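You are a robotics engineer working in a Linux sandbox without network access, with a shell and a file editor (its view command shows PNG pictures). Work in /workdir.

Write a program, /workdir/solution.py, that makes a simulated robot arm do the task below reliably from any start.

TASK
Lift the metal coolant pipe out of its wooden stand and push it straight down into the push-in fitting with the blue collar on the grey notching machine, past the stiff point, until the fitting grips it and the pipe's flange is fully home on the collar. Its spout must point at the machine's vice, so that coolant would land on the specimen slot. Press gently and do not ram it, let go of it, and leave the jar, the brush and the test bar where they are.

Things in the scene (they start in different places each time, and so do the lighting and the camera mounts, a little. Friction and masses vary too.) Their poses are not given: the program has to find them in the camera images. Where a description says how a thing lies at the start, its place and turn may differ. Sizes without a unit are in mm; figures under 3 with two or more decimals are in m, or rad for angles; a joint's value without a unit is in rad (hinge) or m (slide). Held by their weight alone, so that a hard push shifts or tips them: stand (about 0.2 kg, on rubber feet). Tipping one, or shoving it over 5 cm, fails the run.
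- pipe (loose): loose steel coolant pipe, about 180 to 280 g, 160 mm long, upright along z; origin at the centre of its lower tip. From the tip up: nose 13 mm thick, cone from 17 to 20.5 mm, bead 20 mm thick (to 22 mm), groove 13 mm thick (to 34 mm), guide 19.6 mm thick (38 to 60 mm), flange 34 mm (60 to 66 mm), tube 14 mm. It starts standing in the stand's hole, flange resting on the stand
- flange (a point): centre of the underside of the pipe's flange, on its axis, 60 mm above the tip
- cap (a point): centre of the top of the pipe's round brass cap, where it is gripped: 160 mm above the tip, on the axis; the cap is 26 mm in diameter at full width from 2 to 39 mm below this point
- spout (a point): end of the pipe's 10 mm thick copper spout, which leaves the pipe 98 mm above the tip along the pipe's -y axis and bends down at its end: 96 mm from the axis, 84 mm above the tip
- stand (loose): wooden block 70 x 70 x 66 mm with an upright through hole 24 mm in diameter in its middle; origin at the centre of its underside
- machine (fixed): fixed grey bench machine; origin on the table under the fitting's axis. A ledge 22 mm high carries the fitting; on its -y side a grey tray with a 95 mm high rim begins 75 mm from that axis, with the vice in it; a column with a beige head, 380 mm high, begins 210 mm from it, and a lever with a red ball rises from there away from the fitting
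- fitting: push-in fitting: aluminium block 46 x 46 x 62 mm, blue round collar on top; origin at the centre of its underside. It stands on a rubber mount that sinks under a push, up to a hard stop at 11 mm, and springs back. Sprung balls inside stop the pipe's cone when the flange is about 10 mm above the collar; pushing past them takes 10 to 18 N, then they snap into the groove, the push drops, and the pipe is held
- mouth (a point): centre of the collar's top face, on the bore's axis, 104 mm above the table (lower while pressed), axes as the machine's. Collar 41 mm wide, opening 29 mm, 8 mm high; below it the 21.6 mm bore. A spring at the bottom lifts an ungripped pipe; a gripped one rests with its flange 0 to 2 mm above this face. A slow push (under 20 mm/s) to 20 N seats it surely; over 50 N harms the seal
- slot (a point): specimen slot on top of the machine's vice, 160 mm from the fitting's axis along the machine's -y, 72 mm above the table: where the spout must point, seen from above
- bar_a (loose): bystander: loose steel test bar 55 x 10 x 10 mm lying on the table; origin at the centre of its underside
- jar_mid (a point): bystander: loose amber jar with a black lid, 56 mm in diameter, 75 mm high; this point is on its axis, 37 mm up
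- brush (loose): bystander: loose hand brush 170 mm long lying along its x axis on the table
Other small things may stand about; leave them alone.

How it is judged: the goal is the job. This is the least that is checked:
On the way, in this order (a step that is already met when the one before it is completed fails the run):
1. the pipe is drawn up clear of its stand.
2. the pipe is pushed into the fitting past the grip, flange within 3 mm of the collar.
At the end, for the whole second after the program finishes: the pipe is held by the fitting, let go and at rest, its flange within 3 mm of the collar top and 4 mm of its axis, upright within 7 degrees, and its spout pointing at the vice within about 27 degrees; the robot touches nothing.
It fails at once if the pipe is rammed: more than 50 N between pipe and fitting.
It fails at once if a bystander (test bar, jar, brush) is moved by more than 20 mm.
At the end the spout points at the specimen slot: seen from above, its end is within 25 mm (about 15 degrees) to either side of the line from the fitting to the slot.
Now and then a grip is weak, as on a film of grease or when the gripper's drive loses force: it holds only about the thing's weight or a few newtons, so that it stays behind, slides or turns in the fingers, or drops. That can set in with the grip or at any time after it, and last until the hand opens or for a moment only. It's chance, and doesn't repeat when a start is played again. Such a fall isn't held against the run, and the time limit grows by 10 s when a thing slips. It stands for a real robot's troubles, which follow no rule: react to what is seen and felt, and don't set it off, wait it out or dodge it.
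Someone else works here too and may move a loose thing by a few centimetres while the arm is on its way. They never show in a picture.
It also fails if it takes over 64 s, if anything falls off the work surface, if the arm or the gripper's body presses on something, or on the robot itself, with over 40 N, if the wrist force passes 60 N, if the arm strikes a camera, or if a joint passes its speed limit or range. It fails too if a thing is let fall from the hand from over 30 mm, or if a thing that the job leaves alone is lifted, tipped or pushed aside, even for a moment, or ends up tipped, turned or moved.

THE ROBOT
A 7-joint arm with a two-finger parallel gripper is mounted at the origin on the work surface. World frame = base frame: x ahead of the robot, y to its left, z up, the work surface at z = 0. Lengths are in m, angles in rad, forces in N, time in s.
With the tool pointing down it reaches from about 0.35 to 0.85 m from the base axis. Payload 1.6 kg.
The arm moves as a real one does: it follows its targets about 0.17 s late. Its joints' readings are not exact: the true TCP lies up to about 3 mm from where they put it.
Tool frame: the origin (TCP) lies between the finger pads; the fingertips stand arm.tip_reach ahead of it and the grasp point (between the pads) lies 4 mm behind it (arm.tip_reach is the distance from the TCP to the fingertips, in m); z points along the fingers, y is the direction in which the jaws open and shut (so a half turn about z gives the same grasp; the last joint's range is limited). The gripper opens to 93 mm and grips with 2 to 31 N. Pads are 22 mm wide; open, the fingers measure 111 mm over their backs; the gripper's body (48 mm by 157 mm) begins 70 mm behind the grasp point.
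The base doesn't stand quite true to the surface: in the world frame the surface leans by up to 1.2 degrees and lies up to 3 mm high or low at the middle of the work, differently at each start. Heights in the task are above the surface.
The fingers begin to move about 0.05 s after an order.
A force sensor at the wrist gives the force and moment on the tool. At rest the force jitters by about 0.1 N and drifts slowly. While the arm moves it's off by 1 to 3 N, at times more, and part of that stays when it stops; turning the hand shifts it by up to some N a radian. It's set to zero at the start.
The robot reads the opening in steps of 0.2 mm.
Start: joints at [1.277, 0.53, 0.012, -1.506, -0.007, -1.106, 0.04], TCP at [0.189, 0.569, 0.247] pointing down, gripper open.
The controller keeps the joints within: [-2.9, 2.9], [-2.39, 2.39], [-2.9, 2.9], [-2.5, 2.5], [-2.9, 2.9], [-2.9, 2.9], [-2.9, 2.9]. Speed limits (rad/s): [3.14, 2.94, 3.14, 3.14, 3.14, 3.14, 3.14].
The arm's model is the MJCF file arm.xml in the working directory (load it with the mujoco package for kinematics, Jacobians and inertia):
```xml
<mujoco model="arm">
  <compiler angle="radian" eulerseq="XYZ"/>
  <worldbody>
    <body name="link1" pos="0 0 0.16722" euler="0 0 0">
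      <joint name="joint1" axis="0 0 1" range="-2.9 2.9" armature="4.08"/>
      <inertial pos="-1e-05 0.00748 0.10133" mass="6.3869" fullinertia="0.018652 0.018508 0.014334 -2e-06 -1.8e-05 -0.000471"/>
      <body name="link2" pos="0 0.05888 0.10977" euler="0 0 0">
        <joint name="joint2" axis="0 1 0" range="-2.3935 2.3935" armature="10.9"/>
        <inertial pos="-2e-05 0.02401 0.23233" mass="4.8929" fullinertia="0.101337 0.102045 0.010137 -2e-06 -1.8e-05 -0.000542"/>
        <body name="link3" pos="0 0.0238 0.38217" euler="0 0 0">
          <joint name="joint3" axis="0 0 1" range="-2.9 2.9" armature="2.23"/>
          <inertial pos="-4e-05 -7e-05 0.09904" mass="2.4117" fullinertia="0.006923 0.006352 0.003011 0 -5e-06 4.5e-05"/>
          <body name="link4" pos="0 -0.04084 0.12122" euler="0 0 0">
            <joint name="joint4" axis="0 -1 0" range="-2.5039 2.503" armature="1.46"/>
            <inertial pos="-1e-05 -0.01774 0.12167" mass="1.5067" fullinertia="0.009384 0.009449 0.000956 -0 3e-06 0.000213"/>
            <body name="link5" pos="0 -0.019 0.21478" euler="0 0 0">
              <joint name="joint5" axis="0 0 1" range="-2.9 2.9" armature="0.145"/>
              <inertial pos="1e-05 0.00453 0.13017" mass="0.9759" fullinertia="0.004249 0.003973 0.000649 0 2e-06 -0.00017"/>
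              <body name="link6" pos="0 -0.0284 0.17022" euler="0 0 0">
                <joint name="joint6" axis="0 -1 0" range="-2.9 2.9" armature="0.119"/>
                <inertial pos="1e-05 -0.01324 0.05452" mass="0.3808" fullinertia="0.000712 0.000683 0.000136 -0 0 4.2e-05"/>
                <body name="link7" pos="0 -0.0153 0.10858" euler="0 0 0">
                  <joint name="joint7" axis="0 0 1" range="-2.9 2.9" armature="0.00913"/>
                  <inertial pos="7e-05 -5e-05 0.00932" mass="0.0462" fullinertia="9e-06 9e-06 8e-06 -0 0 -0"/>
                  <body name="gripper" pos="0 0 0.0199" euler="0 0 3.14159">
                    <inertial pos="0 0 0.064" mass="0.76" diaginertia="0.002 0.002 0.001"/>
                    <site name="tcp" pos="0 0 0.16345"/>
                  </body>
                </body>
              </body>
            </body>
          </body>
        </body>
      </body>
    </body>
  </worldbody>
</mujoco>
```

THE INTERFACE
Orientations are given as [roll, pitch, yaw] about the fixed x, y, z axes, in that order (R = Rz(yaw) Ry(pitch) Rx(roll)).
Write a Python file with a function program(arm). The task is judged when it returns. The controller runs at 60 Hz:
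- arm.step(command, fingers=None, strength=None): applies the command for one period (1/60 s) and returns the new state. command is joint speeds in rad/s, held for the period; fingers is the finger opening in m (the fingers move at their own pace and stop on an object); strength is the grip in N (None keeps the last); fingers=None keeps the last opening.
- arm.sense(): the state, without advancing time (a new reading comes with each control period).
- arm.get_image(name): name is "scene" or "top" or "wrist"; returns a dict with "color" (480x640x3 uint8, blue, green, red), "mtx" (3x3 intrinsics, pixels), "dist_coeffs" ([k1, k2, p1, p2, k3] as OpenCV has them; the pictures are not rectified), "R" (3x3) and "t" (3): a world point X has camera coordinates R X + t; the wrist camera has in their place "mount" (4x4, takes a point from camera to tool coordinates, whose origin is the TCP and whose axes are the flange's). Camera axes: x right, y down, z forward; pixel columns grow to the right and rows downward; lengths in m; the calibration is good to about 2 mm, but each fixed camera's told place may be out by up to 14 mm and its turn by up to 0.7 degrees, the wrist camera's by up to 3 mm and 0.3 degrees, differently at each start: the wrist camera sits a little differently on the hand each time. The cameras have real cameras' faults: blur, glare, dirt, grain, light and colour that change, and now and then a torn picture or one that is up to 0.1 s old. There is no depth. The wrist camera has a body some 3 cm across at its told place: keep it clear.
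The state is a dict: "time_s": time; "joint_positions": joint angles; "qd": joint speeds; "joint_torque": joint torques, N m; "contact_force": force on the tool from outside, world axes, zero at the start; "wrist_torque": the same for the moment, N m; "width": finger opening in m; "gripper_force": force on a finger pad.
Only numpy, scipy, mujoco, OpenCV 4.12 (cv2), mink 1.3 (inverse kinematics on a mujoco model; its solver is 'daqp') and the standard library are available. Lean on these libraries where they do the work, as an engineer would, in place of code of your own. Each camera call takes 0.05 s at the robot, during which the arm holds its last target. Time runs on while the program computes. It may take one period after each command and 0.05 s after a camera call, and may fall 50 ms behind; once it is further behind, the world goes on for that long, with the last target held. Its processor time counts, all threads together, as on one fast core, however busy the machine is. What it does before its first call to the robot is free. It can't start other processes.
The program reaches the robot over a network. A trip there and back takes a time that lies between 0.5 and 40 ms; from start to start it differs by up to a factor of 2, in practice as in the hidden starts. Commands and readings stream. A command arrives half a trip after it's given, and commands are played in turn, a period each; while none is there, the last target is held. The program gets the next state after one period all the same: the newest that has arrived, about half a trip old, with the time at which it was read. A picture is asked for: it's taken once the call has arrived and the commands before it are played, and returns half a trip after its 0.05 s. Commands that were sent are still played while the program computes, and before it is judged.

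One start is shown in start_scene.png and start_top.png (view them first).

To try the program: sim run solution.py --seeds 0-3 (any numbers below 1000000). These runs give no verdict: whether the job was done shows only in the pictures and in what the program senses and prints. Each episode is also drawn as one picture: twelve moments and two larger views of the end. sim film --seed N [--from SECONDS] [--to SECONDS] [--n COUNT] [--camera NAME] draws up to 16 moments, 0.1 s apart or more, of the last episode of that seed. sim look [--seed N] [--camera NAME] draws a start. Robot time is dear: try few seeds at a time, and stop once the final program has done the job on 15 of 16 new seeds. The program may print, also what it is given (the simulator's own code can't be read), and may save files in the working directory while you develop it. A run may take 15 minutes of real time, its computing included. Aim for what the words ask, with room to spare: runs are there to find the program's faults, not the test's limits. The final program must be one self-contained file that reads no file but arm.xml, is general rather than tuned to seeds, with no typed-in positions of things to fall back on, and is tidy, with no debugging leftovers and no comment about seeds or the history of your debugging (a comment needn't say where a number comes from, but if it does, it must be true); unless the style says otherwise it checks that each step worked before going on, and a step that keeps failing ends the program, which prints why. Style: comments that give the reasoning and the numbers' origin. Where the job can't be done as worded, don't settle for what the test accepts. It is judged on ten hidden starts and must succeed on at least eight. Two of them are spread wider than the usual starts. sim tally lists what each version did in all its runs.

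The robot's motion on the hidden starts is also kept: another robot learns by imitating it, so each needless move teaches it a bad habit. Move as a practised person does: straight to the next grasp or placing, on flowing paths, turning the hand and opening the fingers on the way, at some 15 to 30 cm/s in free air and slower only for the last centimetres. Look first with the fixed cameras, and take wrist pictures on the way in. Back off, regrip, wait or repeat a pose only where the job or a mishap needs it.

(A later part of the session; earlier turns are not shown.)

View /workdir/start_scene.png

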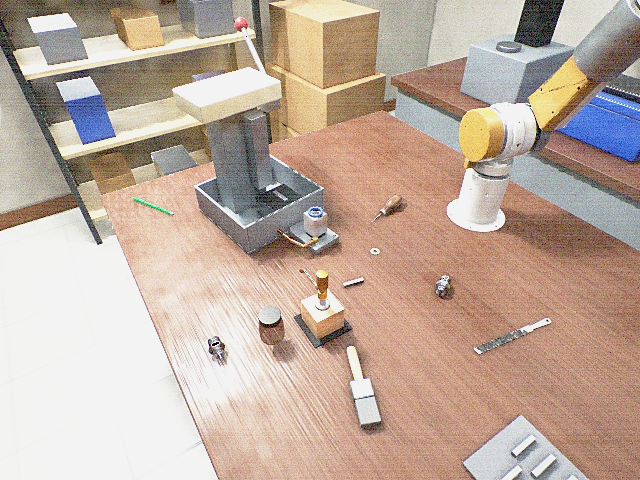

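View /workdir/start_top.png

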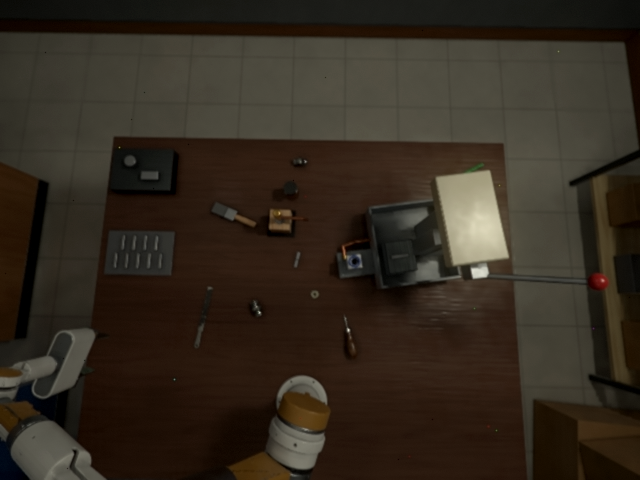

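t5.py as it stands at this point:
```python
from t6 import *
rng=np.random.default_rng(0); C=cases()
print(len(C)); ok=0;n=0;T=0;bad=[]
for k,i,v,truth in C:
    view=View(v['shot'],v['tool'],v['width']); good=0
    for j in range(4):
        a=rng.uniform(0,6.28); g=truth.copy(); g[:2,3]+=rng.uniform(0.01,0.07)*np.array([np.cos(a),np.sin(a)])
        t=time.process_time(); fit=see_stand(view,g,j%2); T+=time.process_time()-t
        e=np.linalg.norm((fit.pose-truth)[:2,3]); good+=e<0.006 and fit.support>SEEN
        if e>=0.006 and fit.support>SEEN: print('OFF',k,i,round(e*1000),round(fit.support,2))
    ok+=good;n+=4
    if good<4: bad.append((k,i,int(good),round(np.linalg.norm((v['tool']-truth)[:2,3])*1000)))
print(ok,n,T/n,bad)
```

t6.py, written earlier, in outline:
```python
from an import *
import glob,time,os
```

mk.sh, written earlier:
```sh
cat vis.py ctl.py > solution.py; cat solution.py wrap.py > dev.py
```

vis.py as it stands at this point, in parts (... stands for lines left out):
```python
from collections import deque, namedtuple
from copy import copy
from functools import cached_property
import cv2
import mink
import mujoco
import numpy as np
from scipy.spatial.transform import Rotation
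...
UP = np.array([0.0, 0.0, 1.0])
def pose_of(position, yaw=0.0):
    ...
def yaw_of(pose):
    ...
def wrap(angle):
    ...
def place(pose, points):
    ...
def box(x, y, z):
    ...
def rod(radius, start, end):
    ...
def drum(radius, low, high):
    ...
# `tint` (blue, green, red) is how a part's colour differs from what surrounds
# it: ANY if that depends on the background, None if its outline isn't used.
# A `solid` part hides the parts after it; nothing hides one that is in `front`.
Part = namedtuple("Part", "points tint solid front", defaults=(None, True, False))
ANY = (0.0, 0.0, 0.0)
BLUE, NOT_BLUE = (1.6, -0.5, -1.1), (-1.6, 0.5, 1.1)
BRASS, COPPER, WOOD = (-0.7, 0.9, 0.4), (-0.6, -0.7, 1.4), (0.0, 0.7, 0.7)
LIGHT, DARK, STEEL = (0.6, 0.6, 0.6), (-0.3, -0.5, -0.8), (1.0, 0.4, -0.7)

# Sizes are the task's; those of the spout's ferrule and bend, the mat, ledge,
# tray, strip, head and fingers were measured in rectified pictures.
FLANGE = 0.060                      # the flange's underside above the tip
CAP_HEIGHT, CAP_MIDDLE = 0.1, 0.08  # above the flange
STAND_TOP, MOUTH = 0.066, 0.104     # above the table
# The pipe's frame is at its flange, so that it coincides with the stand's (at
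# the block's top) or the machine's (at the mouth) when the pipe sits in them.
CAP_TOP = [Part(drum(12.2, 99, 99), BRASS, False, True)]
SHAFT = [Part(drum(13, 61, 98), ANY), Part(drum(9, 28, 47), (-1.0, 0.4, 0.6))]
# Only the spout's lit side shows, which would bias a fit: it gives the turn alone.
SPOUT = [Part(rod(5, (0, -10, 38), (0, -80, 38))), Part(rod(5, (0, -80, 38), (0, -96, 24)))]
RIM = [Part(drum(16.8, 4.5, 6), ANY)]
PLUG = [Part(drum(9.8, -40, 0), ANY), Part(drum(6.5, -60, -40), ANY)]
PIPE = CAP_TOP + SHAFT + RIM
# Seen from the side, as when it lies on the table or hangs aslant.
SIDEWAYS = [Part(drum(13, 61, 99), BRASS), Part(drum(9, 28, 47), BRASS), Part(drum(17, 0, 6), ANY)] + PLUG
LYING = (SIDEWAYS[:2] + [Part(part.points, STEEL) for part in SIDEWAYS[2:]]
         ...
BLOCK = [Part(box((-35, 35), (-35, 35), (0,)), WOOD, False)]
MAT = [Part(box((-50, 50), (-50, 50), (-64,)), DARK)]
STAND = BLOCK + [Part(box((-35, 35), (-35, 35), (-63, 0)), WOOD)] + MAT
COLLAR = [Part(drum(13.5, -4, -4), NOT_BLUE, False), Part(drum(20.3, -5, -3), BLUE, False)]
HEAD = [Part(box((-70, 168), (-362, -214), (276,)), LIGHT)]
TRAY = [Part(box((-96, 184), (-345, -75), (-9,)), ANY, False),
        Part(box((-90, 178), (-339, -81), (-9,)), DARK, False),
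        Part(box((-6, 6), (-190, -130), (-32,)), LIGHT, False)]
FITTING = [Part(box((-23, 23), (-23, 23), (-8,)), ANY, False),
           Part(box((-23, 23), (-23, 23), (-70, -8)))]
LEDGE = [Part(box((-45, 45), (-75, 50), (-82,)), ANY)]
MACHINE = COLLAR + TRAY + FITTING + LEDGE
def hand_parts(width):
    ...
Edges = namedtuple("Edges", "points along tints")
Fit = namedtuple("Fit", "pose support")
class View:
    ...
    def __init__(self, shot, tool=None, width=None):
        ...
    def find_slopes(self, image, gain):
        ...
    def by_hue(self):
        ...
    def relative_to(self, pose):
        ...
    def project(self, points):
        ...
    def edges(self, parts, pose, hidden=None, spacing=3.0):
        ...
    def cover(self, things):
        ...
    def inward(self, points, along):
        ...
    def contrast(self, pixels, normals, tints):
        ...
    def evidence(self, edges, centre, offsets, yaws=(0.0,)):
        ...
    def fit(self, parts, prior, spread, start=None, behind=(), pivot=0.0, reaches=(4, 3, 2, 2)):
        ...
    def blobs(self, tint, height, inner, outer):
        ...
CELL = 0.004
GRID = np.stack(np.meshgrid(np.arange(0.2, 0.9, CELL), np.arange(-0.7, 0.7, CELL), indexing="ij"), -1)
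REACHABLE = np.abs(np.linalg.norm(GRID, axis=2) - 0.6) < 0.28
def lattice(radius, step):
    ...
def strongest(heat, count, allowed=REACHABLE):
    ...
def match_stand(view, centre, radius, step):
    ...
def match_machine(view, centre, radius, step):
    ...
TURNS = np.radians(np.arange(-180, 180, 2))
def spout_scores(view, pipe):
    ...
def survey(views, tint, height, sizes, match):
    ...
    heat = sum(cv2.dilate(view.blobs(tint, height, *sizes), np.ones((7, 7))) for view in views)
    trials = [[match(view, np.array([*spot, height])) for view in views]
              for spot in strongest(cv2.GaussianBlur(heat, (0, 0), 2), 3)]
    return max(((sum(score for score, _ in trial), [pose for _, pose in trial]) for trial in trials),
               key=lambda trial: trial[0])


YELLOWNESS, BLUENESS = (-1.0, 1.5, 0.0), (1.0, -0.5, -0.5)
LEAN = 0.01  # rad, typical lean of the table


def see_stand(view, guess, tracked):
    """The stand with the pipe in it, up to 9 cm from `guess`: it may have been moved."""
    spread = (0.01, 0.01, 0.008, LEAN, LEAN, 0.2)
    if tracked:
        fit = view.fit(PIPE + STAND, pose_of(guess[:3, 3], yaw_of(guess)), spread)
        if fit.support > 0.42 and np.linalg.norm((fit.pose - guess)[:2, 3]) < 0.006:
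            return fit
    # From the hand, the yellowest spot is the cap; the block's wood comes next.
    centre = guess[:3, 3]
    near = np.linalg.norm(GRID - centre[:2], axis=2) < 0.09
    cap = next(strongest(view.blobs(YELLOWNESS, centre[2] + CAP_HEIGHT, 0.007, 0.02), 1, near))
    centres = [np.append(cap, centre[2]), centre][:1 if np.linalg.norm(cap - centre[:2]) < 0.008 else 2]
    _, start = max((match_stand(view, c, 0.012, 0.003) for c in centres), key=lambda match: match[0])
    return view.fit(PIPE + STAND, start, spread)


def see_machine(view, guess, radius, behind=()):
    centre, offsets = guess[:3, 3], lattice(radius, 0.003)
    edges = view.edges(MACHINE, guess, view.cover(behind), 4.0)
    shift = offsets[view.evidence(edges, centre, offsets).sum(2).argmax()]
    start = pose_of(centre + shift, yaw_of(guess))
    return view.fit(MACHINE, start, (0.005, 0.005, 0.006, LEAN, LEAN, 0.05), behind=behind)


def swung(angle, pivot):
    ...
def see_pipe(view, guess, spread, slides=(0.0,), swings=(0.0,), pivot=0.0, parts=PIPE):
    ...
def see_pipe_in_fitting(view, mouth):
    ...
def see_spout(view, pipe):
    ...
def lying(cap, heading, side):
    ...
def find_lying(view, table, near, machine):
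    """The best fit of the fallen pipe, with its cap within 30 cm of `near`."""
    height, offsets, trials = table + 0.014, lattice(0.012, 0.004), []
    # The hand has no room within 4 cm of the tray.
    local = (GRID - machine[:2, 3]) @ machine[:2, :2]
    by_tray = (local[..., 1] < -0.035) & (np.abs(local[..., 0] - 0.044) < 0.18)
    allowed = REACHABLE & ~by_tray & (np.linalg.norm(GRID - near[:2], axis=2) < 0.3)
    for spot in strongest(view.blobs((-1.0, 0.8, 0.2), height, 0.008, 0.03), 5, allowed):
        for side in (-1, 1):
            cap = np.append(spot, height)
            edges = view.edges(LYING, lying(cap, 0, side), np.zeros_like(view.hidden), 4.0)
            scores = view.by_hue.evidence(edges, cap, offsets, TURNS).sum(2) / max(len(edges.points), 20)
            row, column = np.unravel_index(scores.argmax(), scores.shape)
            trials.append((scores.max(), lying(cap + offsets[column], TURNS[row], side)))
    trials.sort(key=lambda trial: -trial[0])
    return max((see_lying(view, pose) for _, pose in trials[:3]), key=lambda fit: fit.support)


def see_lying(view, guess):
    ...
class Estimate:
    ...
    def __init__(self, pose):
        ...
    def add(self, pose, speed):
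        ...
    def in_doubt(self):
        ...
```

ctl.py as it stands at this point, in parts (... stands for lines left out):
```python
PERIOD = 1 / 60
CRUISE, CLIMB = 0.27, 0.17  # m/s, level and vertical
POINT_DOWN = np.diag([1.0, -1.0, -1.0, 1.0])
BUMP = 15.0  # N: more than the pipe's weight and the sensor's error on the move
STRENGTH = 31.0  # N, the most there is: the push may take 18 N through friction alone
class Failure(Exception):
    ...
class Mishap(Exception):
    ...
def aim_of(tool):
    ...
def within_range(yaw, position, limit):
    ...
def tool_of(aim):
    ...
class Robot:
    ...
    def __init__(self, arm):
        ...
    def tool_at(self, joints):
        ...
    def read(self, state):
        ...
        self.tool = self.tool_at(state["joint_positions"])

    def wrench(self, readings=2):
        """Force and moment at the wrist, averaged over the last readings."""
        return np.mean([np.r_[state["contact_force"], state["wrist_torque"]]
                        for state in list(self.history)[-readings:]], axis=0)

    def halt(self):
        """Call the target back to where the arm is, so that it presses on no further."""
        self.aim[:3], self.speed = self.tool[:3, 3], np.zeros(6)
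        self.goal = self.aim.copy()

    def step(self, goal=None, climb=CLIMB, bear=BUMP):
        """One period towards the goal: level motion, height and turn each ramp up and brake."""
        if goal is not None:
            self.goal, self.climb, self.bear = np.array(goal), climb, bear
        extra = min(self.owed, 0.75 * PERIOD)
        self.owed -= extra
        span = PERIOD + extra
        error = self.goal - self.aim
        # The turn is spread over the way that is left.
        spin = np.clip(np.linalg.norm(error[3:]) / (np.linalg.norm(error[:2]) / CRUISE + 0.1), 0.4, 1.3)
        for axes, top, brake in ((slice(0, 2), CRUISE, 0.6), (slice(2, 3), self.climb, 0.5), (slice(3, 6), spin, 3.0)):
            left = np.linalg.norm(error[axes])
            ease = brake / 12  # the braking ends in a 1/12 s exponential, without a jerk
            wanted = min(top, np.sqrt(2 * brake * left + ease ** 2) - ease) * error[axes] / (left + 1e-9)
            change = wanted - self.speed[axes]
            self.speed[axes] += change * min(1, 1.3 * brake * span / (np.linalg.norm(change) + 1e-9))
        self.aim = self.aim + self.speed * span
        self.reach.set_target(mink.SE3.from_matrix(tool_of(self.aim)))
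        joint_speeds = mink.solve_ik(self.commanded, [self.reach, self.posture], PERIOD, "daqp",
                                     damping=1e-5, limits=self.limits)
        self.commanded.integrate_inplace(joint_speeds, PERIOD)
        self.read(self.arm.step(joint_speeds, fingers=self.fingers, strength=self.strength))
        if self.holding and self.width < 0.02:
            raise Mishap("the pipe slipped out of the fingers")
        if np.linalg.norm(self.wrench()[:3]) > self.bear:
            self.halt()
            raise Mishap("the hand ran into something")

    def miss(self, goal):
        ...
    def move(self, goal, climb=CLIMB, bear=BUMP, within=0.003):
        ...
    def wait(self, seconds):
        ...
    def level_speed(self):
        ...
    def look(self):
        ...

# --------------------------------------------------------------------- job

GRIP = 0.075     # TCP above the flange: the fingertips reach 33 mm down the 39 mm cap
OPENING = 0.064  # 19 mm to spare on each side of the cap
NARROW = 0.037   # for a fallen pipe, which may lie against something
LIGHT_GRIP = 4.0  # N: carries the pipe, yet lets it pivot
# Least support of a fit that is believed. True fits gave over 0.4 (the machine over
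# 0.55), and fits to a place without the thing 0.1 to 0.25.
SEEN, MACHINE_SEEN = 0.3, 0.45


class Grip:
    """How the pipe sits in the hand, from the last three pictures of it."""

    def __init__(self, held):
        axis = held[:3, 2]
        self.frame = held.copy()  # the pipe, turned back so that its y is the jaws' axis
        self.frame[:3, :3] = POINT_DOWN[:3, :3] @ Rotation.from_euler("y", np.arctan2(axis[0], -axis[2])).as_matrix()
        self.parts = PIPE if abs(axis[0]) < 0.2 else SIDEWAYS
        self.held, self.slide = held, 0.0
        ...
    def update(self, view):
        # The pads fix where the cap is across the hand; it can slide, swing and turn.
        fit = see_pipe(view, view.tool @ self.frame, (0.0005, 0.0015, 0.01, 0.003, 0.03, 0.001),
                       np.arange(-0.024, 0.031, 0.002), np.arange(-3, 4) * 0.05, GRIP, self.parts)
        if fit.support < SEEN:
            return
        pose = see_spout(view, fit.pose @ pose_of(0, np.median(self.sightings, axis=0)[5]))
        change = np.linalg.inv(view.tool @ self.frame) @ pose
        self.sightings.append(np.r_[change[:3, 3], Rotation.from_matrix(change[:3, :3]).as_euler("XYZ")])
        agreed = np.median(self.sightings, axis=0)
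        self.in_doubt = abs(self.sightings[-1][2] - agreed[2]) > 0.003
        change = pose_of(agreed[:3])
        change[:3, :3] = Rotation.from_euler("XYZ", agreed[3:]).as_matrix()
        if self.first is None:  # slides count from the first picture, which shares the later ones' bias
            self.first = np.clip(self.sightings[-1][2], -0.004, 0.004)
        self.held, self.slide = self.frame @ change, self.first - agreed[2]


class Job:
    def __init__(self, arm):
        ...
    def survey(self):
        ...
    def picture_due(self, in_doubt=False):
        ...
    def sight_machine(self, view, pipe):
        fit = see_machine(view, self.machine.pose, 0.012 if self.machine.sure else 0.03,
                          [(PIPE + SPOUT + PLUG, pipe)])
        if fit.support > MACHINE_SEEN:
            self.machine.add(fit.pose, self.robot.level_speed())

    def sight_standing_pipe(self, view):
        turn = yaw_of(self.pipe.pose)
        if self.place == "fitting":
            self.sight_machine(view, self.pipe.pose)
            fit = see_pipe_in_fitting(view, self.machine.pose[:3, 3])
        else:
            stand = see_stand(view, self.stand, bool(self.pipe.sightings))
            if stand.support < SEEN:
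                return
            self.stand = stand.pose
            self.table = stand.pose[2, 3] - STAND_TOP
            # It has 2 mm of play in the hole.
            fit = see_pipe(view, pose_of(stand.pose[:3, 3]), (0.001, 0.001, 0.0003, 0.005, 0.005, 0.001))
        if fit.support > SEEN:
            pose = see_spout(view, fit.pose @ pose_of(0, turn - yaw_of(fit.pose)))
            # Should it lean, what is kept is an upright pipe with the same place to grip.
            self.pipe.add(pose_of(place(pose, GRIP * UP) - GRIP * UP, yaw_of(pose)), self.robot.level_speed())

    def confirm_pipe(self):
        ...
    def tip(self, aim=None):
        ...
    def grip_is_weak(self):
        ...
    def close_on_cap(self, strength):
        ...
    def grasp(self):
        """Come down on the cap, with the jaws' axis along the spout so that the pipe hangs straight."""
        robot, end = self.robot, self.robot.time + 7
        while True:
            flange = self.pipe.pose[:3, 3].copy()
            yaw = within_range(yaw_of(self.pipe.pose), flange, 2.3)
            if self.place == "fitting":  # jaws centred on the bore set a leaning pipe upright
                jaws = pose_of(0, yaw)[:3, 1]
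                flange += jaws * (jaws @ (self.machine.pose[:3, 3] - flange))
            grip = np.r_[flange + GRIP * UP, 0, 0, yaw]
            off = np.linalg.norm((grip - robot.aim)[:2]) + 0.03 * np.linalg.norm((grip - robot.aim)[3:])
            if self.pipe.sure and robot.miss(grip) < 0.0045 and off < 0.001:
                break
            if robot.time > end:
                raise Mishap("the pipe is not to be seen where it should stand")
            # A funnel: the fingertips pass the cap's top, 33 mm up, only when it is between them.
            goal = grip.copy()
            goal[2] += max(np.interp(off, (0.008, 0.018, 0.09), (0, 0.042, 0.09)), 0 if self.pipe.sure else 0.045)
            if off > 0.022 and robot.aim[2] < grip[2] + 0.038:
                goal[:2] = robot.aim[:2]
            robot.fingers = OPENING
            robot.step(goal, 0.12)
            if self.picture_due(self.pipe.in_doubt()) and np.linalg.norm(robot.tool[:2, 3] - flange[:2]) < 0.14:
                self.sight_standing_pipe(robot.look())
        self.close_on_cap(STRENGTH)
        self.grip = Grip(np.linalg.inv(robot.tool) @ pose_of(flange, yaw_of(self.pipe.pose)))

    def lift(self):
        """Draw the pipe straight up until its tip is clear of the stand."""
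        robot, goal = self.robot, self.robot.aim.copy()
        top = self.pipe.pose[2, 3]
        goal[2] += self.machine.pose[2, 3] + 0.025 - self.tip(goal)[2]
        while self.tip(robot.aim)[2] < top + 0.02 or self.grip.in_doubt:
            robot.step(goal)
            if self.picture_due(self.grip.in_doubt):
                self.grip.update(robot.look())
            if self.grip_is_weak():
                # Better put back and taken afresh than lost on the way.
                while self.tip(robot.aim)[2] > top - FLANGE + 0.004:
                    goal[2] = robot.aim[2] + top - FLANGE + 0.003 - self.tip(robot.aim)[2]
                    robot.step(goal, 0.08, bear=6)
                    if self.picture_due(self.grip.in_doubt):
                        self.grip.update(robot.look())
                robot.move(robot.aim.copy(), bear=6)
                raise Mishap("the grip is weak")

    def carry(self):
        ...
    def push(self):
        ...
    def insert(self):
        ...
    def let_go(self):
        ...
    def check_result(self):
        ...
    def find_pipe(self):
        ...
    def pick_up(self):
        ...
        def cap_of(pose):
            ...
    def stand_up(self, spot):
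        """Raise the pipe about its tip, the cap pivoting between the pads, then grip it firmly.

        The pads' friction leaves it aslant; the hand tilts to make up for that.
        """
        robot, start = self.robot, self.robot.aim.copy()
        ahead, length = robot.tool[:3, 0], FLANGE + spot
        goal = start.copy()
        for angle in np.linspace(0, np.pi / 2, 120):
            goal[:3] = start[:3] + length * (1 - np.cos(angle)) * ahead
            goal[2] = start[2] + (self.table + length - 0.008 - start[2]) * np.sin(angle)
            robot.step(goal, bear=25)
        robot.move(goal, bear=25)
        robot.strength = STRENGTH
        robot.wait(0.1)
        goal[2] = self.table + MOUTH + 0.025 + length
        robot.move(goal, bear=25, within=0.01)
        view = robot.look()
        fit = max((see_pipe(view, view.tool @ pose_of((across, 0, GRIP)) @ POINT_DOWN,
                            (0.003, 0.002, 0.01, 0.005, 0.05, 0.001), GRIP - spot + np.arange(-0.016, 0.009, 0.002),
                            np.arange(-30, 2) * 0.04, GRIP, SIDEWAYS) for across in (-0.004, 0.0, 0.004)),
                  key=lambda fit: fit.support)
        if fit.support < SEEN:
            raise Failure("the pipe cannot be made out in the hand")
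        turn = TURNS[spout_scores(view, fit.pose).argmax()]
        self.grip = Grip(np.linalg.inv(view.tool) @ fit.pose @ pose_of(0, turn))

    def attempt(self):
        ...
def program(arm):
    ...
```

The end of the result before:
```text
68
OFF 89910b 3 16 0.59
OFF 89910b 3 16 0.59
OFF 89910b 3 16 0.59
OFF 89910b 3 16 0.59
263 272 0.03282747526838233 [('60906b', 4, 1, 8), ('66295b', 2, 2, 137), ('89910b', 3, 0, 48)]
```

```bash
cd /workdir && python - <<'E'
s=open('vis.py').read()
old=s[s.index('def see_stand'):s.index('def see_machine')]
new='''def see_stand(view, guess, tracked):
    """The stand with the pipe in it, up to 9 cm from `guess`: it may have been moved."""
    centre, spread = guess[:3, 3], (0.01, 0.01, 0.008, LEAN, LEAN, 0.2)
    if tracked:
        fit = view.fit(PIPE + STAND, pose_of(centre, yaw_of(guess)), spread)
        if fit.support > CLEAR and np.linalg.norm((fit.pose - guess)[:2, 3]) < 0.006:
            return fit
    # From the hand the yellowest spot is the cap, or if that is hidden, some part of the block.
    near, fits = np.linalg.norm(GRID - centre[:2], axis=2) < 0.09, []
    for height, sizes, radius in ((CAP_HEIGHT, (0.007, 0.02), 0.012), (0.0, (0.03, 0.06), 0.032)):
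        spot = next(strongest(view.blobs(YELLOWNESS, centre[2] + height, *sizes), 1, near))
        _, start = match_stand(view, np.append(spot, centre[2]), radius, 0.004)
        fits.append(view.fit(PIPE + STAND, start, spread))
        if fits[-1].support > CLEAR:
            break
    return max(fits, key=lambda fit: fit.support)


'''
s=s.replace(old,new).replace('''LEAN = 0.01  # rad, typical lean of the table
''','''LEAN = 0.01  # rad, typical lean of the table
# Least support of a fit that is believed, and the support that ends a search. True fits
# gave 0.33 to 0.8, most of them over 0.42; fits to an empty place gave 0.1 to 0.25.
SEEN, CLEAR = 0.3, 0.42
''')
open('vis.py','w').write(s)
c=open('ctl.py').read()
old=c[c.index('# Least support of a fit'):c.index('\n\nclass Grip')]
c=c.replace(old,'').replace('fit.support > MACHINE_SEEN','fit.support > CLEAR')
open('ctl.py','w').write(c)
E
sh mk.sh; python t5.py
cat > t7.py <<'E'
# hide the cap with a grey patch
from t6 import *
rng=np.random.default_rng(0); ok=n=0
for k,i,v,truth in cases():
    view=View(v['shot'],v['tool'],v['width']); u=view.project(truth[:3,3]+0.095*UP)
    sh=dict(v['shot']); im=sh['color'].copy(); cv2.circle(im,(int(u[0]*2),int(u[1]*2)),42,[float(np.median(im))]*3,-1); sh['color']=im
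    view=View(sh,v['tool'],v['width']); cv2.circle(view.hidden,(int(u[0]),int(u[1])),22,1,-1)
    a=rng.uniform(0,6.28); g=truth.copy(); g[:2,3]+=rng.uniform(0.02,0.06)*np.array([np.cos(a),np.sin(a)])
    fit=see_stand(view,g,1); e=np.linalg.norm((fit.pose-truth)[:2,3]); n+=1; ok+=e<0.006 and fit.support>SEEN
    if e>0.006: print(k,i,round(e*1000),round(fit.support,2))
print(ok,n)
E
python t7.py
```

```text
68
OFF 89910b 3 16 0.59
OFF 89910b 3 16 0.59
OFF 89910b 3 16 0.59
OFF 89910b 3 16 0.59
268 272 0.03338164231617649 [('89910b', 3, 0, 48)]
18239a 4 92 0.12
38644 3 23 0.31
38644 4 33 0.25
42673 3 34 0.18
42673 4 88 0.15
47900 4 50 0.08
59340c 3 27 0.23
61904 2 47 0.14
61904 3 134 0.14
61904 4 35 0.14
74610b 3 35 0.24
89910b 3 16 0.59
56 68
```

```bash
cd /workdir && python - <<'E'
s=open('vis.py').read()
s='''"""Move the coolant pipe from its stand into the push-in fitting, spout towards the vice.

The fixed cameras place the stand and the machine to a centimetre or two. Wrist
pictures taken on the way refine that to about a millimetre and show how the pipe
sits in the fingers. The push is done by feel. Each step is checked; after a mishap
the hand lets go, looks where the pipe is and takes it again from there.

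Lengths are in m unless marked mm, angles in rad, forces in N.
"""
'''+s
s=s.replace('''LIGHT, DARK, STEEL = (0.6, 0.6, 0.6), (-0.3, -0.5, -0.8), (1.0, 0.4, -0.7)
''','''LIGHT, DARK, STEEL = (0.6, 0.6, 0.6), (-0.3, -0.5, -0.8), (1.0, 0.4, -0.7)
SHADED_BRASS = (-1.0, 0.4, 0.6)
''').replace("Part(drum(9, 28, 47), (-1.0, 0.4, 0.6))","Part(drum(9, 28, 47), SHADED_BRASS)")
s=s.replace('''YELLOWNESS, BLUENESS = (-1.0, 1.5, 0.0), (1.0, -0.5, -0.5)
''','''# Weights of blue, green and red that pick out the stand and cap, the cap alone, and the collar.
YELLOWNESS, BRASSINESS, BLUENESS = (-1.0, 1.5, 0.0), (-1.0, 0.8, 0.2), (1.0, -0.5, -0.5)
''').replace("view.blobs((-1.0, 0.8, 0.2), height","view.blobs(BRASSINESS, height")
open('vis.py','w').write(s)
c=open('ctl.py').read()
def rep(a,b):
    global c
    assert c.count(a)==1,a
    c=c.replace(a,b)
rep('''            if stand.support < SEEN:
                return
''','''            if stand.support < SEEN:
                self.pipe.sure = False
                return
''')
rep('''            robot.step(goal, 0.12)
            if self.picture_due(self.pipe.in_doubt()) and np.linalg.norm(robot.tool[:2, 3] - flange[:2]) < 0.14:
                self.sight_standing_pipe(robot.look())
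''','''            robot.step(goal, 0.12 if robot.aim[2] > grip[2] + 0.05 else 0.07)
            # The stand may be moved at any time, so it is watched until the fingers are round the cap.
            watching = robot.tool[2, 3] > grip[2] + 0.025 and np.linalg.norm((robot.tool[:3, 3] - flange)[:2]) < 0.14
            if watching and self.picture_due(self.pipe.in_doubt()):
                self.sight_standing_pipe(robot.look())
''')
rep('''        if fit.support < SEEN:
            return
        pose = see_spout(view, fit.pose @ pose_of(0, np.median''','''        self.in_doubt = False
        if fit.support < SEEN:
            return
        pose = see_spout(view, fit.pose @ pose_of(0, np.median''')
rep("robot.step(goal, 0.08, bear=6)","robot.step(goal, 0.08)")
rep("robot.move(robot.aim.copy(), bear=6)","robot.move(robot.aim.copy())")
open('ctl.py','w').write(c)
E
tail -12 inj_m.py | sed -n '/^TAG=.m/,$p' > m_patch.py; cat m_patch.py inj.py; sh mk.sh; cat dev.py m_patch.py > inj_m.py; sim run inj_m.py --seeds 17-19 | grep -v "^  printed"
```

```text
TAG='m'; OFF=[None]
_i2=View.__init__
def _m(self,shot,tool=None,width=None):
    if tool is None:
        if OFF[0] is None:
            a=(abs(shot['t'][0])*1e6)%6.28; OFF[0]=0.04*np.array([np.cos(a),np.sin(a),0]); print('offset',OFF[0])
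    elif not OFF[1:]:
        if tool[2,3]<0.2: OFF.append(1); print('moved at z',tool[2,3])
        else: tool=tool.copy(); tool[:3,3]+=OFF[0]
    _i2(self,shot,tool,width)
View.__init__=_m
FS=dict(on=None,done=False)
def fault(cmd,kw,t):
    j=JOB[0]
    if FS['done']: return kw
    if FS['on'] is None and TRIG(j,t): FS['on']=t; print('fault on',t)
    if FS['on'] is not None:
        if MODE=='drop':
            if t-FS['on']<0.25: return dict(kw,fingers=0.032)
            FS['done']=True; return kw
        if kw['fingers']>0.02: FS['done']=True; return kw
        return dict(kw,strength=2.0)
    return kw
_st=Spy.step; _se=Spy.sense
def _fake(st):
    if MODE=='grease' and FS['on'] is not None and not FS['done'] and st['gripper_force']>0.5: return dict(st,gripper_force=31.0)
    return st
Spy.step=lambda s,c,**k:_fake(_st(s,c,**k)); Spy.sense=lambda s:_fake(_se(s))
seed 17: ran (16.12 s, 0.16 s of it while the program computed)
  peaks (forces smoothed over 0.04 s; joint_speed as a share of its limit): {'wrist_N': 55.97, 'joint_speed': 0.17}
    offset [-0.00590164 -0.03956224  0.        ]
    moved at z 0.1781716214356557
    Mishap: the hand ran into something; the pipe's place is now: stand.
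    Mishap: the hand ran into something; the pipe's place is now: stand.
    Mishap: the hand ran into something; the pipe's place is now: stand.
    Mishap: the grip is weak; the pipe's place is now: stand.
    Pushed with 24 N to a depth of 74 mm; felt the snap.
    The spout points 0 degrees off the slot.
    Done: the pipe is seated and its spout points at the vice.
    survey@0.0 grasp@0.0 let_go@3.1 find_pipe@3.1 grasp@3.2 let_go@3.2 find_pipe@3.2 grasp@3.3 let_go@3.3 find_pipe@3.3 grasp@3.5 lift@5.0 let_go@5.8 find_pipe@5.9 grasp@6.0 lift@6.8 carry@7.5 push@9.6 let_go@13.2 check_result@13.9
    rec 85428m
seed 18: ran (13.8 s, 0.12 s of it while the program computed)
  peaks (forces smoothed over 0.04 s; joint_speed as a share of its limit): {'wrist_N': 46.86, 'joint_speed': 0.15}
    offset [ 0.00547302 -0.03962381  0.        ]
    moved at z 0.17604350496510088
    Mishap: the hand ran into something; the pipe's place is now: stand.
    Mishap: the hand ran into something; the pipe's place is now: stand.
    Mishap: the hand ran into something; the pipe's place is now: stand.
    Pushed with 24 N to a depth of 73 mm; felt the snap.
    The spout points 0 degrees off the slot.
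    Done: the pipe is seated and its spout points at the vice.
    survey@0.0 grasp@0.0 let_go@3.0 find_pipe@3.0 grasp@3.0 let_go@3.1 find_pipe@3.1 grasp@3.1 let_go@3.1 find_pipe@3.1 grasp@3.3 lift@4.8 carry@5.5 push@7.3 let_go@10.9 check_result@11.5
    rec 49110m
seed 19: ran (12.75 s, 0.12 s of it while the program computed)
  peaks (forces smoothed over 0.04 s; joint_speed as a share of its limit): {'wrist_N': 26.35, 'joint_speed': 0.17}
    offset [-0.0257401   0.03061776  0.        ]
    moved at z 0.18702531903938344
    Pushed with 28 N to a depth of 72 mm; felt the snap.
    The spout points 1 degrees off the slot.
    Done: the pipe is seated and its spout points at the vice.
    survey@0.0 grasp@0.0 lift@4.4 carry@5.1 push@6.5 let_go@9.9 check_result@10.5
    rec 41548m
seed 17 drawn, picture: /workdir/pics/film_51_17.png
seed 18 drawn, picture: /workdir/pics/film_51_18.png
seed 19 drawn, picture: /workdir/pics/film_51_19.png
3 run
```

```bash
cd /workdir && python an.py "R=load('85428m'); fits(R); states(R,2.8,3.7,1); states(R,4.7,6.2,4)" | cut -c1-170 | grep -v "^[12][0-9] *[789]\."
```

```text
 2  2.17 stand   [558.2 109.3  70.3] [-0.5  0.2  5.5] 0.55  tcp [469.5 207.8 231.9]
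 2  2.17 pipe    [558.1 108.5  70.3] [-0.  -0.1 -0. ] 0.74  tcp [469.5 207.8 231.9]
 3  2.50 stand   [558.  111.5  72.2] [-0.4  0.5  5.3] 0.58  tcp [520.1 138.3 233. ]
 3  2.50 pipe    [558.2 110.5  72.2] [0.1 0.1 0. ] 0.59  tcp [520.1 138.3 233. ]
 4  2.82 stand   [562.  108.1  80.6] [-1.3  0.5 10.4] 0.16  tcp [544.5  86.9 211.1]
 4  2.82 stand   [561.6 103.5  62.3] [0.8 1.1 4.8] 0.50  tcp [544.5  86.9 211.1]
 4  2.82 pipe    [561.5 103.   62.3] [0. 0. 0.] 0.65  tcp [544.5  86.9 211.1]
 5  3.13 stand   [564.4 104.5  69. ] [-0.2 -0.5 -3.1] 0.12  tcp [557.6 110.8 178.2]
 5  3.13 stand   [563.4 151.7  69.9] [ 0.9 -0.7  6.3] 0.52  tcp [557.6 110.8 178.2]
 5  3.13 pipe    [563.1 151.2  69.8] [ 0.2 -0.  -0. ] 0.47  tcp [557.6 110.8 178.2]
 6  3.20 stand   [564.3 151.7  70.4] [1.1 0.1 6. ] 0.49  tcp [560.1 110.4 176.6]
 6  3.20 pipe    [564.1 150.9  70.3] [0.2 0.2 0. ] 0.38  tcp [560.1 110.4 176.6]
 7  3.28 stand   [567.3 152.1  69.1] [1.4 0.4 6.8] 0.46  tcp [564.  110.4 176.7]
 7  3.28 pipe    [567.7 151.   69. ] [0.2 0.1 0. ] 0.33  tcp [564.  110.4 176.7]
 8  3.37 stand   [567.3 152.1  68.7] [1.4 0.5 7.1] 0.45  tcp [564.3 110.4 177.4]
 8  3.37 pipe    [567.8 151.2  68.6] [0.2 0.1 0. ] 0.37  tcp [564.3 110.4 177.4]
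 9  3.48 stand   [566.8 152.1  70.2] [1.3 0.7 6.4] 0.43  tcp [563.8 110.5 178.1]
 9  3.48 pipe    [567.2 150.9  70.1] [0.2 0.2 0. ] 0.33  tcp [563.8 110.5 178.1]
10  3.79 stand   [563.9 151.7  71.6] [ 0.5 -0.6  6. ] 0.47  tcp [563.5 110.9 181.7]
10  3.79 pipe    [562.7 151.8  71.6] [ 0.2 -0.1 -0. ] 0.37  tcp [563.5 110.9 181.7]
11  3.94 stand   [563.5 152.1  70.5] [ 0.7 -0.4  6.5] 0.51  tcp [565.8 118.7 192. ]
11  3.94 pipe    [563.6 151.3  70.5] [0.3 0.2 0. ] 0.41  tcp [565.8 118.7 192. ]
12  4.26 stand   [563.  151.8  69.2] [ 0.8 -0.1  6.1] 0.50  tcp [565.8 146.9 184.6]
12  4.26 pipe    [561.8 150.9  69.3] [ 0.4 -0.3 -0. ] 0.57  tcp [565.8 146.9 184.6]
13  5.06 pipe    [562.9 150.2  69. ] [ 0.2 -0.2  1. ] 0.65  tcp [563.1 151.  146.8] held [-0.4  0.8 77.8] [ 0.2 -0.1 -0. ]
14  5.38 pipe    [561.8 150.6  66. ] [ 0.1 -0.5  1. ] 0.69  tcp [561.4 150.4 151.6] held [ 0.7 -0.3 85.5] [ 0.1 -0.7 -0. ]
15  5.50 pipe    [562.3 151.4  68. ] [ 0. -0.  1.] 0.73  tcp [563.  150.9 162.8] held [-0.8 -0.5 94.8] [ 0.   0.1 -0. ]
16  5.65 pipe    [562.6 151.8  69.4] [0.  0.2 1. ] 0.72  tcp [563.5 151.1 167.4] held [-1.3 -0.6 98. ] [-0.   0.4 -0. ]
17  5.93 stand   [563.  151.6  69.7] [1.2 1.1 6.3] 0.51  tcp [563.  151.1 162. ]
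17  5.93 pipe    [562.8 150.   69.7] [0.6 0.  0. ] 0.62  tcp [563.  151.1 162. ]
18  6.03 stand   [562.9 151.6  69.6] [0.9 1.2 6.2] 0.51  tcp [562.8 151.  162.1]
18  6.03 pipe    [562.7 150.4  69.6] [0.5 0.1 0. ] 0.62  tcp [562.8 151.  162.1]
19  6.82 pipe    [562.6 150.6  69.2] [ 0.2 -0.   1. ] 0.57  tcp [563.4 149.8 145.8] held [-0.8 -0.8 76.6] [ 0.2  0.  -0. ]
29 10.78 pipe    [ 603.1 -205.3  118.8] [ 0.1 -0.9 -3.9] 0.69  tcp [ 602.2 -205.8  195.7] held [ 0.8 -0.6 76.8] [ 0.1 -0.9 -0. ]
30 11.07 pipe    [ 602.8 -205.4  115.2] [ 0.  -0.7 -3.8] 0.67  tcp [ 602.3 -205.9  191.9] held [ 0.4 -0.6 76.6] [ 0.1 -0.6 -0. ]
31 11.35 pipe    [ 602.4 -205.7  111.1] [ 0.  -0.6 -3.8] 0.69  tcp [ 602.1 -206.1  187.9] held [ 0.1 -0.4 76.7] [ 0.1 -0.5 -0. ]
32 11.63 pipe    [ 602.2 -206.2  107.5] [ 0.  -0.7 -3.9] 0.71  tcp [ 601.9 -206.6  184.4] held [ 0.1 -0.5 76.8] [ 0.1 -0.5 -0. ]
33 11.93 pipe    [ 602.  -206.2  104.1] [ 0.  -0.4 -3.9] 0.68  tcp [ 601.8 -206.7  180.7] held [-0.1 -0.6 76.6] [ 0.1 -0.2 -0. ]
34 12.21 pipe    [ 602.2 -206.3  101.3] [ 0.  -0.5 -3.9] 0.64  tcp [ 601.9 -206.7  177.9] held [-0.1 -0.5 76.6] [ 0.1 -0.2 -0. ]
35 12.49 pipe    [ 600.8 -206.    96.7] [ 0.  -0.6 -3.9] 0.67  tcp [ 600.6 -206.4  173.3] held [-0.1 -0.5 76.6] [ 0.1 -0.4 -0. ]
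36 12.78 pipe    [ 600.8 -206.    93.7] [ 0.  -0.5 -3.9] 0.66  tcp [ 600.8 -206.5  170.2] held [-0.4 -0.6 76.6] [ 0.1 -0.2 -0. ]
37 13.06 pipe    [ 601.  -206.4   91.3] [-0.  -0.2 -3.9] 0.63  tcp [ 601.2 -206.7  167.7] held [-0.6 -0.4 76.3] [ 0.1  0.1 -0. ]
38 13.14 pipe    [ 601.2 -206.6   91.2] [-0.1 -0.3 -3.9] 0.62  tcp [ 601.5 -206.8  167.6] held [-0.8 -0.4 76.4] [ 0.1  0.1 -0. ]
39 14.57 machine [ 601.  -204.6  104.5] [ 0.3  0.2 -4. ] 0.73  tcp [ 602.5 -207.2  226.9]
39 14.57 pipe    [ 601.5 -205.1  107.5] [0.4 1.6 0. ] 0.67  tcp [ 602.5 -207.2  226.9]
40 14.67 machine [ 600.5 -204.2  107.5] [ 0.1  0.2 -3.8] 0.74  tcp [ 602.2 -207.2  231.2]
40 14.67 pipe    [ 601.  -205.   107.9] [0.6 1.1 0. ] 0.70  tcp [ 602.2 -207.2  231.2]
2.82 [552.3 122.2 205.4] [0. 0. 0.] [ 0.3 -0.8  0.6] [-0.5  0.2  0.2] 64.1 0.0
2.83 [553.  120.8 203.1] [556.7 112.5 185.2] [ 0.4 -1.4  0.9] [-0.3  0.1  0.2] 64.1 0.0
2.85 [553.5 119.6 200.9] [557.1 111.5 182.8] [ 0.7 -1.2  0.3] [-0.3 -0.   0.2] 64.1 0.0
2.87 [553.8 118.4 198.8] [557.3 111.  181.6] [ 0.7 -0.7  0.1] [-0.4 -0.   0. ] 64.1 0.0
2.88 [554.1 117.4 196.7] [557.5 110.6 180.5] [ 0.9 -0.5  0.1] [-0.5  0.3  0.2] 64.1 0.0
2.90 [554.4 116.5 194.7] [557.6 110.3 179.3] [ 0.1 -0.2  0.2] [-0.2  0.1  0. ] 64.1 0.0
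2.92 [554.8 115.7 192.8] [557.7 110.  178.1] [ 1.  -0.3  0.3] [-0.3  0.2 -0.1] 64.1 0.0
2.93 [555.1 115.  191. ] [557.8 109.7 177. ] [ 0.4 -0.6  0.2] [-0.1  0.1  0. ] 64.1 0.0
2.95 [555.4 114.3 189.3] [557.9 109.5 175.8] [ 0.5 -1.  -0.2] [-0.1  0.   0. ] 64.1 0.0
2.97 [555.7 113.7 187.7] [558.  109.4 174.6] [ 0.2 -0.4 -0. ] [-0.2 -0.1  0.1] 64.1 0.0
2.98 [556.  113.2 186.1] [558.1 109.2 173.5] [ 0.8 -0.2  0.5] [-0.2  0.1 -0. ] 64.1 0.0
3.00 [556.3 112.7 184.7] [558.1 109.1 172.3] [ 1.2  0.2 -0.1] [-0.1  0.2  0.2] 64.1 0.0
3.02 [556.5 112.2 183.3] [558.2 109.  171.1] [ 1.5  0.2 -0.4] [-0.2  0.2  0.1] 64.1 0.0
3.03 [556.8 111.8 182. ] [558.2 108.9 170. ] [1.  0.1 0.3] [-0.2  0.2  0.1] 64.1 0.0
3.05 [557.  111.5 180.7] [558.2 108.8 168.8] [0.9 0.  0.1] [-0.   0.2  0.2] 64.1 0.0
3.07 [557.2 111.2 179.5] [558.3 108.7 166.8] [ 0.6  0.5 -0.2] [-0.  0. -0.] 64.1 0.0
3.08 [557.4 110.9 178.3] [558.3 108.7 164.7] [ 1.   0.8 -0.1] [-0.2  0.2 -0. ] 64.1 0.0
3.13 [558.9 110.4 176.6] [0. 0. 0.] [-6.7 -0.3 51.1] [16.9 11.7  2.3] 64.1 25.9
3.15 [559.8 110.3 176.5] [558.3 108.6 163.2] [-6.7 -0.4 50.3] [16.  13.   2.7] 64.1 25.5
3.20 [562.6 110.4 176.7] [0. 0. 0.] [-7.5 -0.7 52.4] [15.4 13.4  2.8] 64.1 25.9
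3.22 [563.3 110.4 176.7] [559.8 110.3 176.5] [-7.6 -1.9 55.6] [16.5 14.2  3. ] 64.1 27.9
3.23 [563.9 110.4 176.7] [563.3 110.4 176.9] [-7.6 -2.4 59. ] [17.7 14.4  3.1] 64.1 29.6
3.28 [564.6 110.4 176.9] [0. 0. 0.] [-5.6 -1.7 43. ] [13.  11.8  2.7] 64.1 21.9
3.30 [564.5 110.4 177.1] [563.9 110.4 176.7] [-4.8 -1.3 34.3] [10.4 10.4  2.2] 64.1 17.3
3.32 [564.4 110.4 177.3] [564.5 110.4 177.3] [-4.  -1.1 27.5] [8.4 8.8 1.9] 64.1 13.7
3.37 [563.9 110.3 177.8] [0. 0. 0.] [-2.9 -0.9 14.6] [4.2 6.1 1.2] 64.1 7.3
3.38 [563.8 110.3 177.9] [564.4 110.4 177.3] [-2.5 -0.7 12.7] [3.3 5.6 1.1] 64.1 6.3
3.40 [563.8 110.4 178. ] [564.4 110.4 177.3] [-2.2 -0.9 11.7] [3.1 5.3 1.3] 64.1 5.6
3.42 [563.8 110.4 178. ] [564.4 110.4 177.3] [-1.9 -1.  10.8] [2.8 4.8 1. ] 64.1 5.1
3.48 [564.  110.6 178.2] [0. 0. 0.] [-1.6 -0.5  8.8] [2.3 4.7 1.1] 64.1 4.3
3.49 [564.  110.7 178.2] [564.4 110.4 177.5] [-1.5 -0.5  8.7] [2.  4.8 1.1] 64.1 4.1
3.51 [564.1 110.7 178.2] [564.4 110.4 177.9] [-1.4 -0.6  8.5] [2.1 4.7 1. ] 64.1 4.0
3.52 [564.1 110.8 178.2] [564.4 110.4 178.4] [-1.4 -0.5  8.1] [2.1 4.7 1. ] 64.1 3.9
3.54 [564.1 110.8 178.2] [564.4 110.4 179.1] [-1.4 -0.8  7.8] [2.  4.6 1.1] 64.1 3.7
3.56 [564.1 110.8 178.3] [564.4 110.4 180. ] [-1.4 -0.7  7.4] [1.7 4.4 1.1] 64.1 3.5
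3.58 [564.1 110.8 178.3] [564.4 110.4 181.1] [-1.2 -0.6  6.5] [1.6 4.1 1. ] 64.1 3.1
3.59 [564.  110.8 178.4] [564.4 110.4 182.3] [-1.  -0.6  5.5] [1.1 3.8 0.9] 64.1 2.6
3.61 [564.  110.8 178.4] [564.4 110.4 183.4] [-0.7 -0.3  4.9] [0.9 3.3 0.9] 64.1 2.1
3.62 [563.8 110.8 178.5] [564.4 110.6 184.6] [-0.3 -0.3  3.8] [0.7 2.9 0.6] 64.1 1.7
3.64 [563.7 110.7 178.6] [564.4 111.  185.8] [-0.2 -0.   2.3] [0.3 2.5 0.8] 64.1 0.9
3.66 [563.6 110.7 178.7] [564.5 111.7 186.9] [0.  0.6 0.6] [-0.   1.5  0.5] 64.1 0.2
3.67 [563.5 110.7 179. ] [564.5 112.5 188.1] [0.5 0.6 0.4] [-0.1  0.1  0.2] 64.1 0.0
3.69 [563.4 110.7 179.4] [564.6 113.6 189.3] [ 0.7  0.4 -0.3] [0.1 0.2 0.1] 64.1 0.0
4.72 [562.8 150.9 150.9] [562.6 151.  146.3] [ 1.2  0.2 -0.2] [-0.1  0.2  0.1] 64.1 0.0
4.79 [562.8 151.  148.8] [562.6 151.  145.8] [ 0.3 -0.2 -0.3] [0.1 0.2 0.3] 64.1 0.0
4.86 [562.8 151.1 147.5] [562.6 151.  145.6] [ 0.7 -0.2  0.3] [0.  0.2 0.3] 57.5 0.0
4.92 [563.  151.2 147. ] [562.6 151.  145.5] [0.7 0.1 0. ] [0.1 0.3 0.1] 40.9 0.0
4.99 [563.1 151.1 146.8] [562.6 151.  145.5] [ 1.2 -0.9  0.9] [-1.8 -0.5  0.1] 25.3 31.0
5.09 [563.2 150.9 146.8] [562.6 151.  146.6] [ 0.  -0.4  1.8] [-0.4  1.   0.3] 25.2 31.0
5.16 [563.2 150.9 146.8] [562.6 151.  150.5] [-0.  -0.4  1.8] [-0.4  1.1  0.2] 25.2 31.0
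5.22 [562.7 150.8 147. ] [562.6 151.  157.3] [ 0.6 -0.3 -0.5] [-0.1 -0.2  0.2] 25.7 8.8
5.29 [561.5 150.4 149. ] [562.6 151.  163.5] [-0.1 -0.3 -0.8] [0.5 0.1 0.1] 25.9 6.2
5.39 [562.  150.6 157.2] [562.6 151.  166.7] [-0.4  0.8  0.5] [-0.5  0.4  0.2] 25.7 6.0
5.50 [563.5 151.1 165.8] [0. 0. 0.] [ 1.2 -0.   0.1] [-0.7  0.4  0.2] 25.5 6.0
5.57 [563.6 151.2 167.4] [562.6 151.  163.5] [-0.  -0.6  0.1] [-0.8 -0.  -0.1] 25.5 6.0
5.67 [563.6 151.1 166.7] [562.6 151.  161.2] [-0.2 -0.7  0.7] [-1.1  0.2  0. ] 25.5 6.0
5.73 [563.8 151.2 164.9] [562.6 151.  161.4] [ 0.7 -0.3  0.8] [-1.2  0.3  0.2] 25.5 6.0
5.80 [563.4 151.1 163.1] [562.9 151.  162. ] [ 0.2 -0.4  0.4] [-1.2  0.1  0. ] 25.7 6.0
5.87 [563.  151.1 162.1] [563.3 151.1 163. ] [0.4 0.3 0.1] [-0.3  0.1  0.2] 32.1 0.0
5.97 [562.8 151.  162.1] [563.4 151.1 163.4] [0.6 0.4 0.6] [-0.4  0.2 -0. ] 56.3 0.0
6.07 [563.  151.1 162.6] [563.3 150.7 163.1] [0.2 0.5 0.7] [-0.3  0.2  0.1] 63.0 0.0
6.13 [563.4 151.2 163.1] [563.1 150.1 160.3] [0.3 0.4 0.6] [-0.2  0.1 -0.1] 63.7 0.0
6.20 [563.6 151.3 163.2] [562.9 149.8 155.6] [0.  0.2 0.4] [-0.3  0.1 -0.1] 63.9 0.0
```

```bash
cd /workdir && python - <<'E'
c=open('ctl.py').read()
def rep(a,b):
    global c
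    assert c.count(a)==1,a
    c=c.replace(a,b)
rep('''    def halt(self):
        """Call the target back to where the arm is, so that it presses on no further."""
        self.aim[:3], self.speed = self.tool[:3, 3], np.zeros(6)
''','''    def halt(self, rise=0.0):
        """Call the target back to where the arm is, so that it presses on no further."""
        self.aim[:3], self.speed = self.tool[:3, 3] + rise * UP, np.zeros(6)
''')
rep('''        if np.linalg.norm(self.wrench()[:3]) > self.bear:
            self.halt()
            raise Mishap("the hand ran into something")
''','''        force = self.wrench()[:3]
        if np.linalg.norm(force) > self.bear:
            # Come off whatever is under the hand, and let the force die down.
            self.halt(0.008 * max(force[2], 0) / np.linalg.norm(force))
            self.bear = np.inf
            self.wait(0.3)
            raise Mishap("the hand ran into something")
''')
open('ctl.py','w').write(c)
E
sh mk.sh; cat dev.py m_patch.py > inj_m.py; sim run inj_m.py --seeds 18 | grep -v "^  printed"
sed 's/tool\[2,3\]<0.2:/tool[2,3]<0.225:/' m_patch.py > m2.py; cat dev.py m2.py > inj_n.py; sim run inj_n.py --seeds 20-21 | grep -v "^  printed"; tail -1 inj_a.py; tail -1 inj_b.py; tail -1 inj_c.py
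```

```text
seed 18: ran (13.82 s, 0.08 s of it while the program computed)
  peaks (forces smoothed over 0.04 s; joint_speed as a share of its limit): {'wrist_N': 33.74, 'joint_speed': 0.15}
    offset [ 0.00547302 -0.03962381  0.        ]
    moved at z 0.18233133364304813
    Mishap: the hand ran into something; the pipe's place is now: stand.
    Pushed with 25 N to a depth of 73 mm; felt the snap.
    The spout points 0 degrees off the slot.
    Done: the pipe is seated and its spout points at the vice.
    survey@0.0 grasp@0.0 let_go@3.2 find_pipe@3.2 grasp@3.4 lift@4.7 carry@5.4 push@7.4 let_go@10.9 check_result@11.6
    rec 49110m
seed 18 drawn, picture: /workdir/pics/film_52_18.png
1 run
seed 20: ran (12.93 s, 0.08 s of it while the program computed)
  peaks (forces smoothed over 0.04 s; joint_speed as a share of its limit): {'wrist_N': 24.18, 'joint_speed': 0.17}
    offset [ 0.01786484 -0.03578893  0.        ]
    moved at z 0.21743198230590643
    Pushed with 26 N to a depth of 70 mm; felt the snap.
    The spout points 0 degrees off the slot.
    Done: the pipe is seated and its spout points at the vice.
    survey@0.0 grasp@0.0 lift@4.6 carry@5.3 push@6.9 let_go@10.1 check_result@10.7
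    rec 36571m
seed 21: ran (13.2 s, 0.15 s of it while the program computed)
  peaks (forces smoothed over 0.04 s; joint_speed as a share of its limit): {'wrist_N': 25.91, 'joint_speed': 0.26}
    offset [ 0.01888234 -0.03526269  0.        ]
    moved at z 0.20439525147219714
    Pushed with 28 N to a depth of 75 mm; felt the snap.
    The spout points 2 degrees off the slot.
    Done: the pipe is seated and its spout points at the vice.
    survey@0.0 grasp@0.0 lift@4.5 carry@5.2 push@6.7 let_go@10.3 check_result@10.9
    rec 83842m
seed 20 drawn, picture: /workdir/pics/film_54_20.png
seed 21 drawn, picture: /workdir/pics/film_54_21.png
2 run
TAG='a'; MODE='grease'; TRIG=lambda j,t: PHASE[0]=='push'
TAG='b'; MODE='drop'; TRIG=lambda j,t: PHASE[0]=='carry' and t>PHASE[1]+0.8
TAG='c'; MODE='weak'; TRIG=lambda j,t: PHASE[0]=='lift' and t>PHASE[1]+0.4
```

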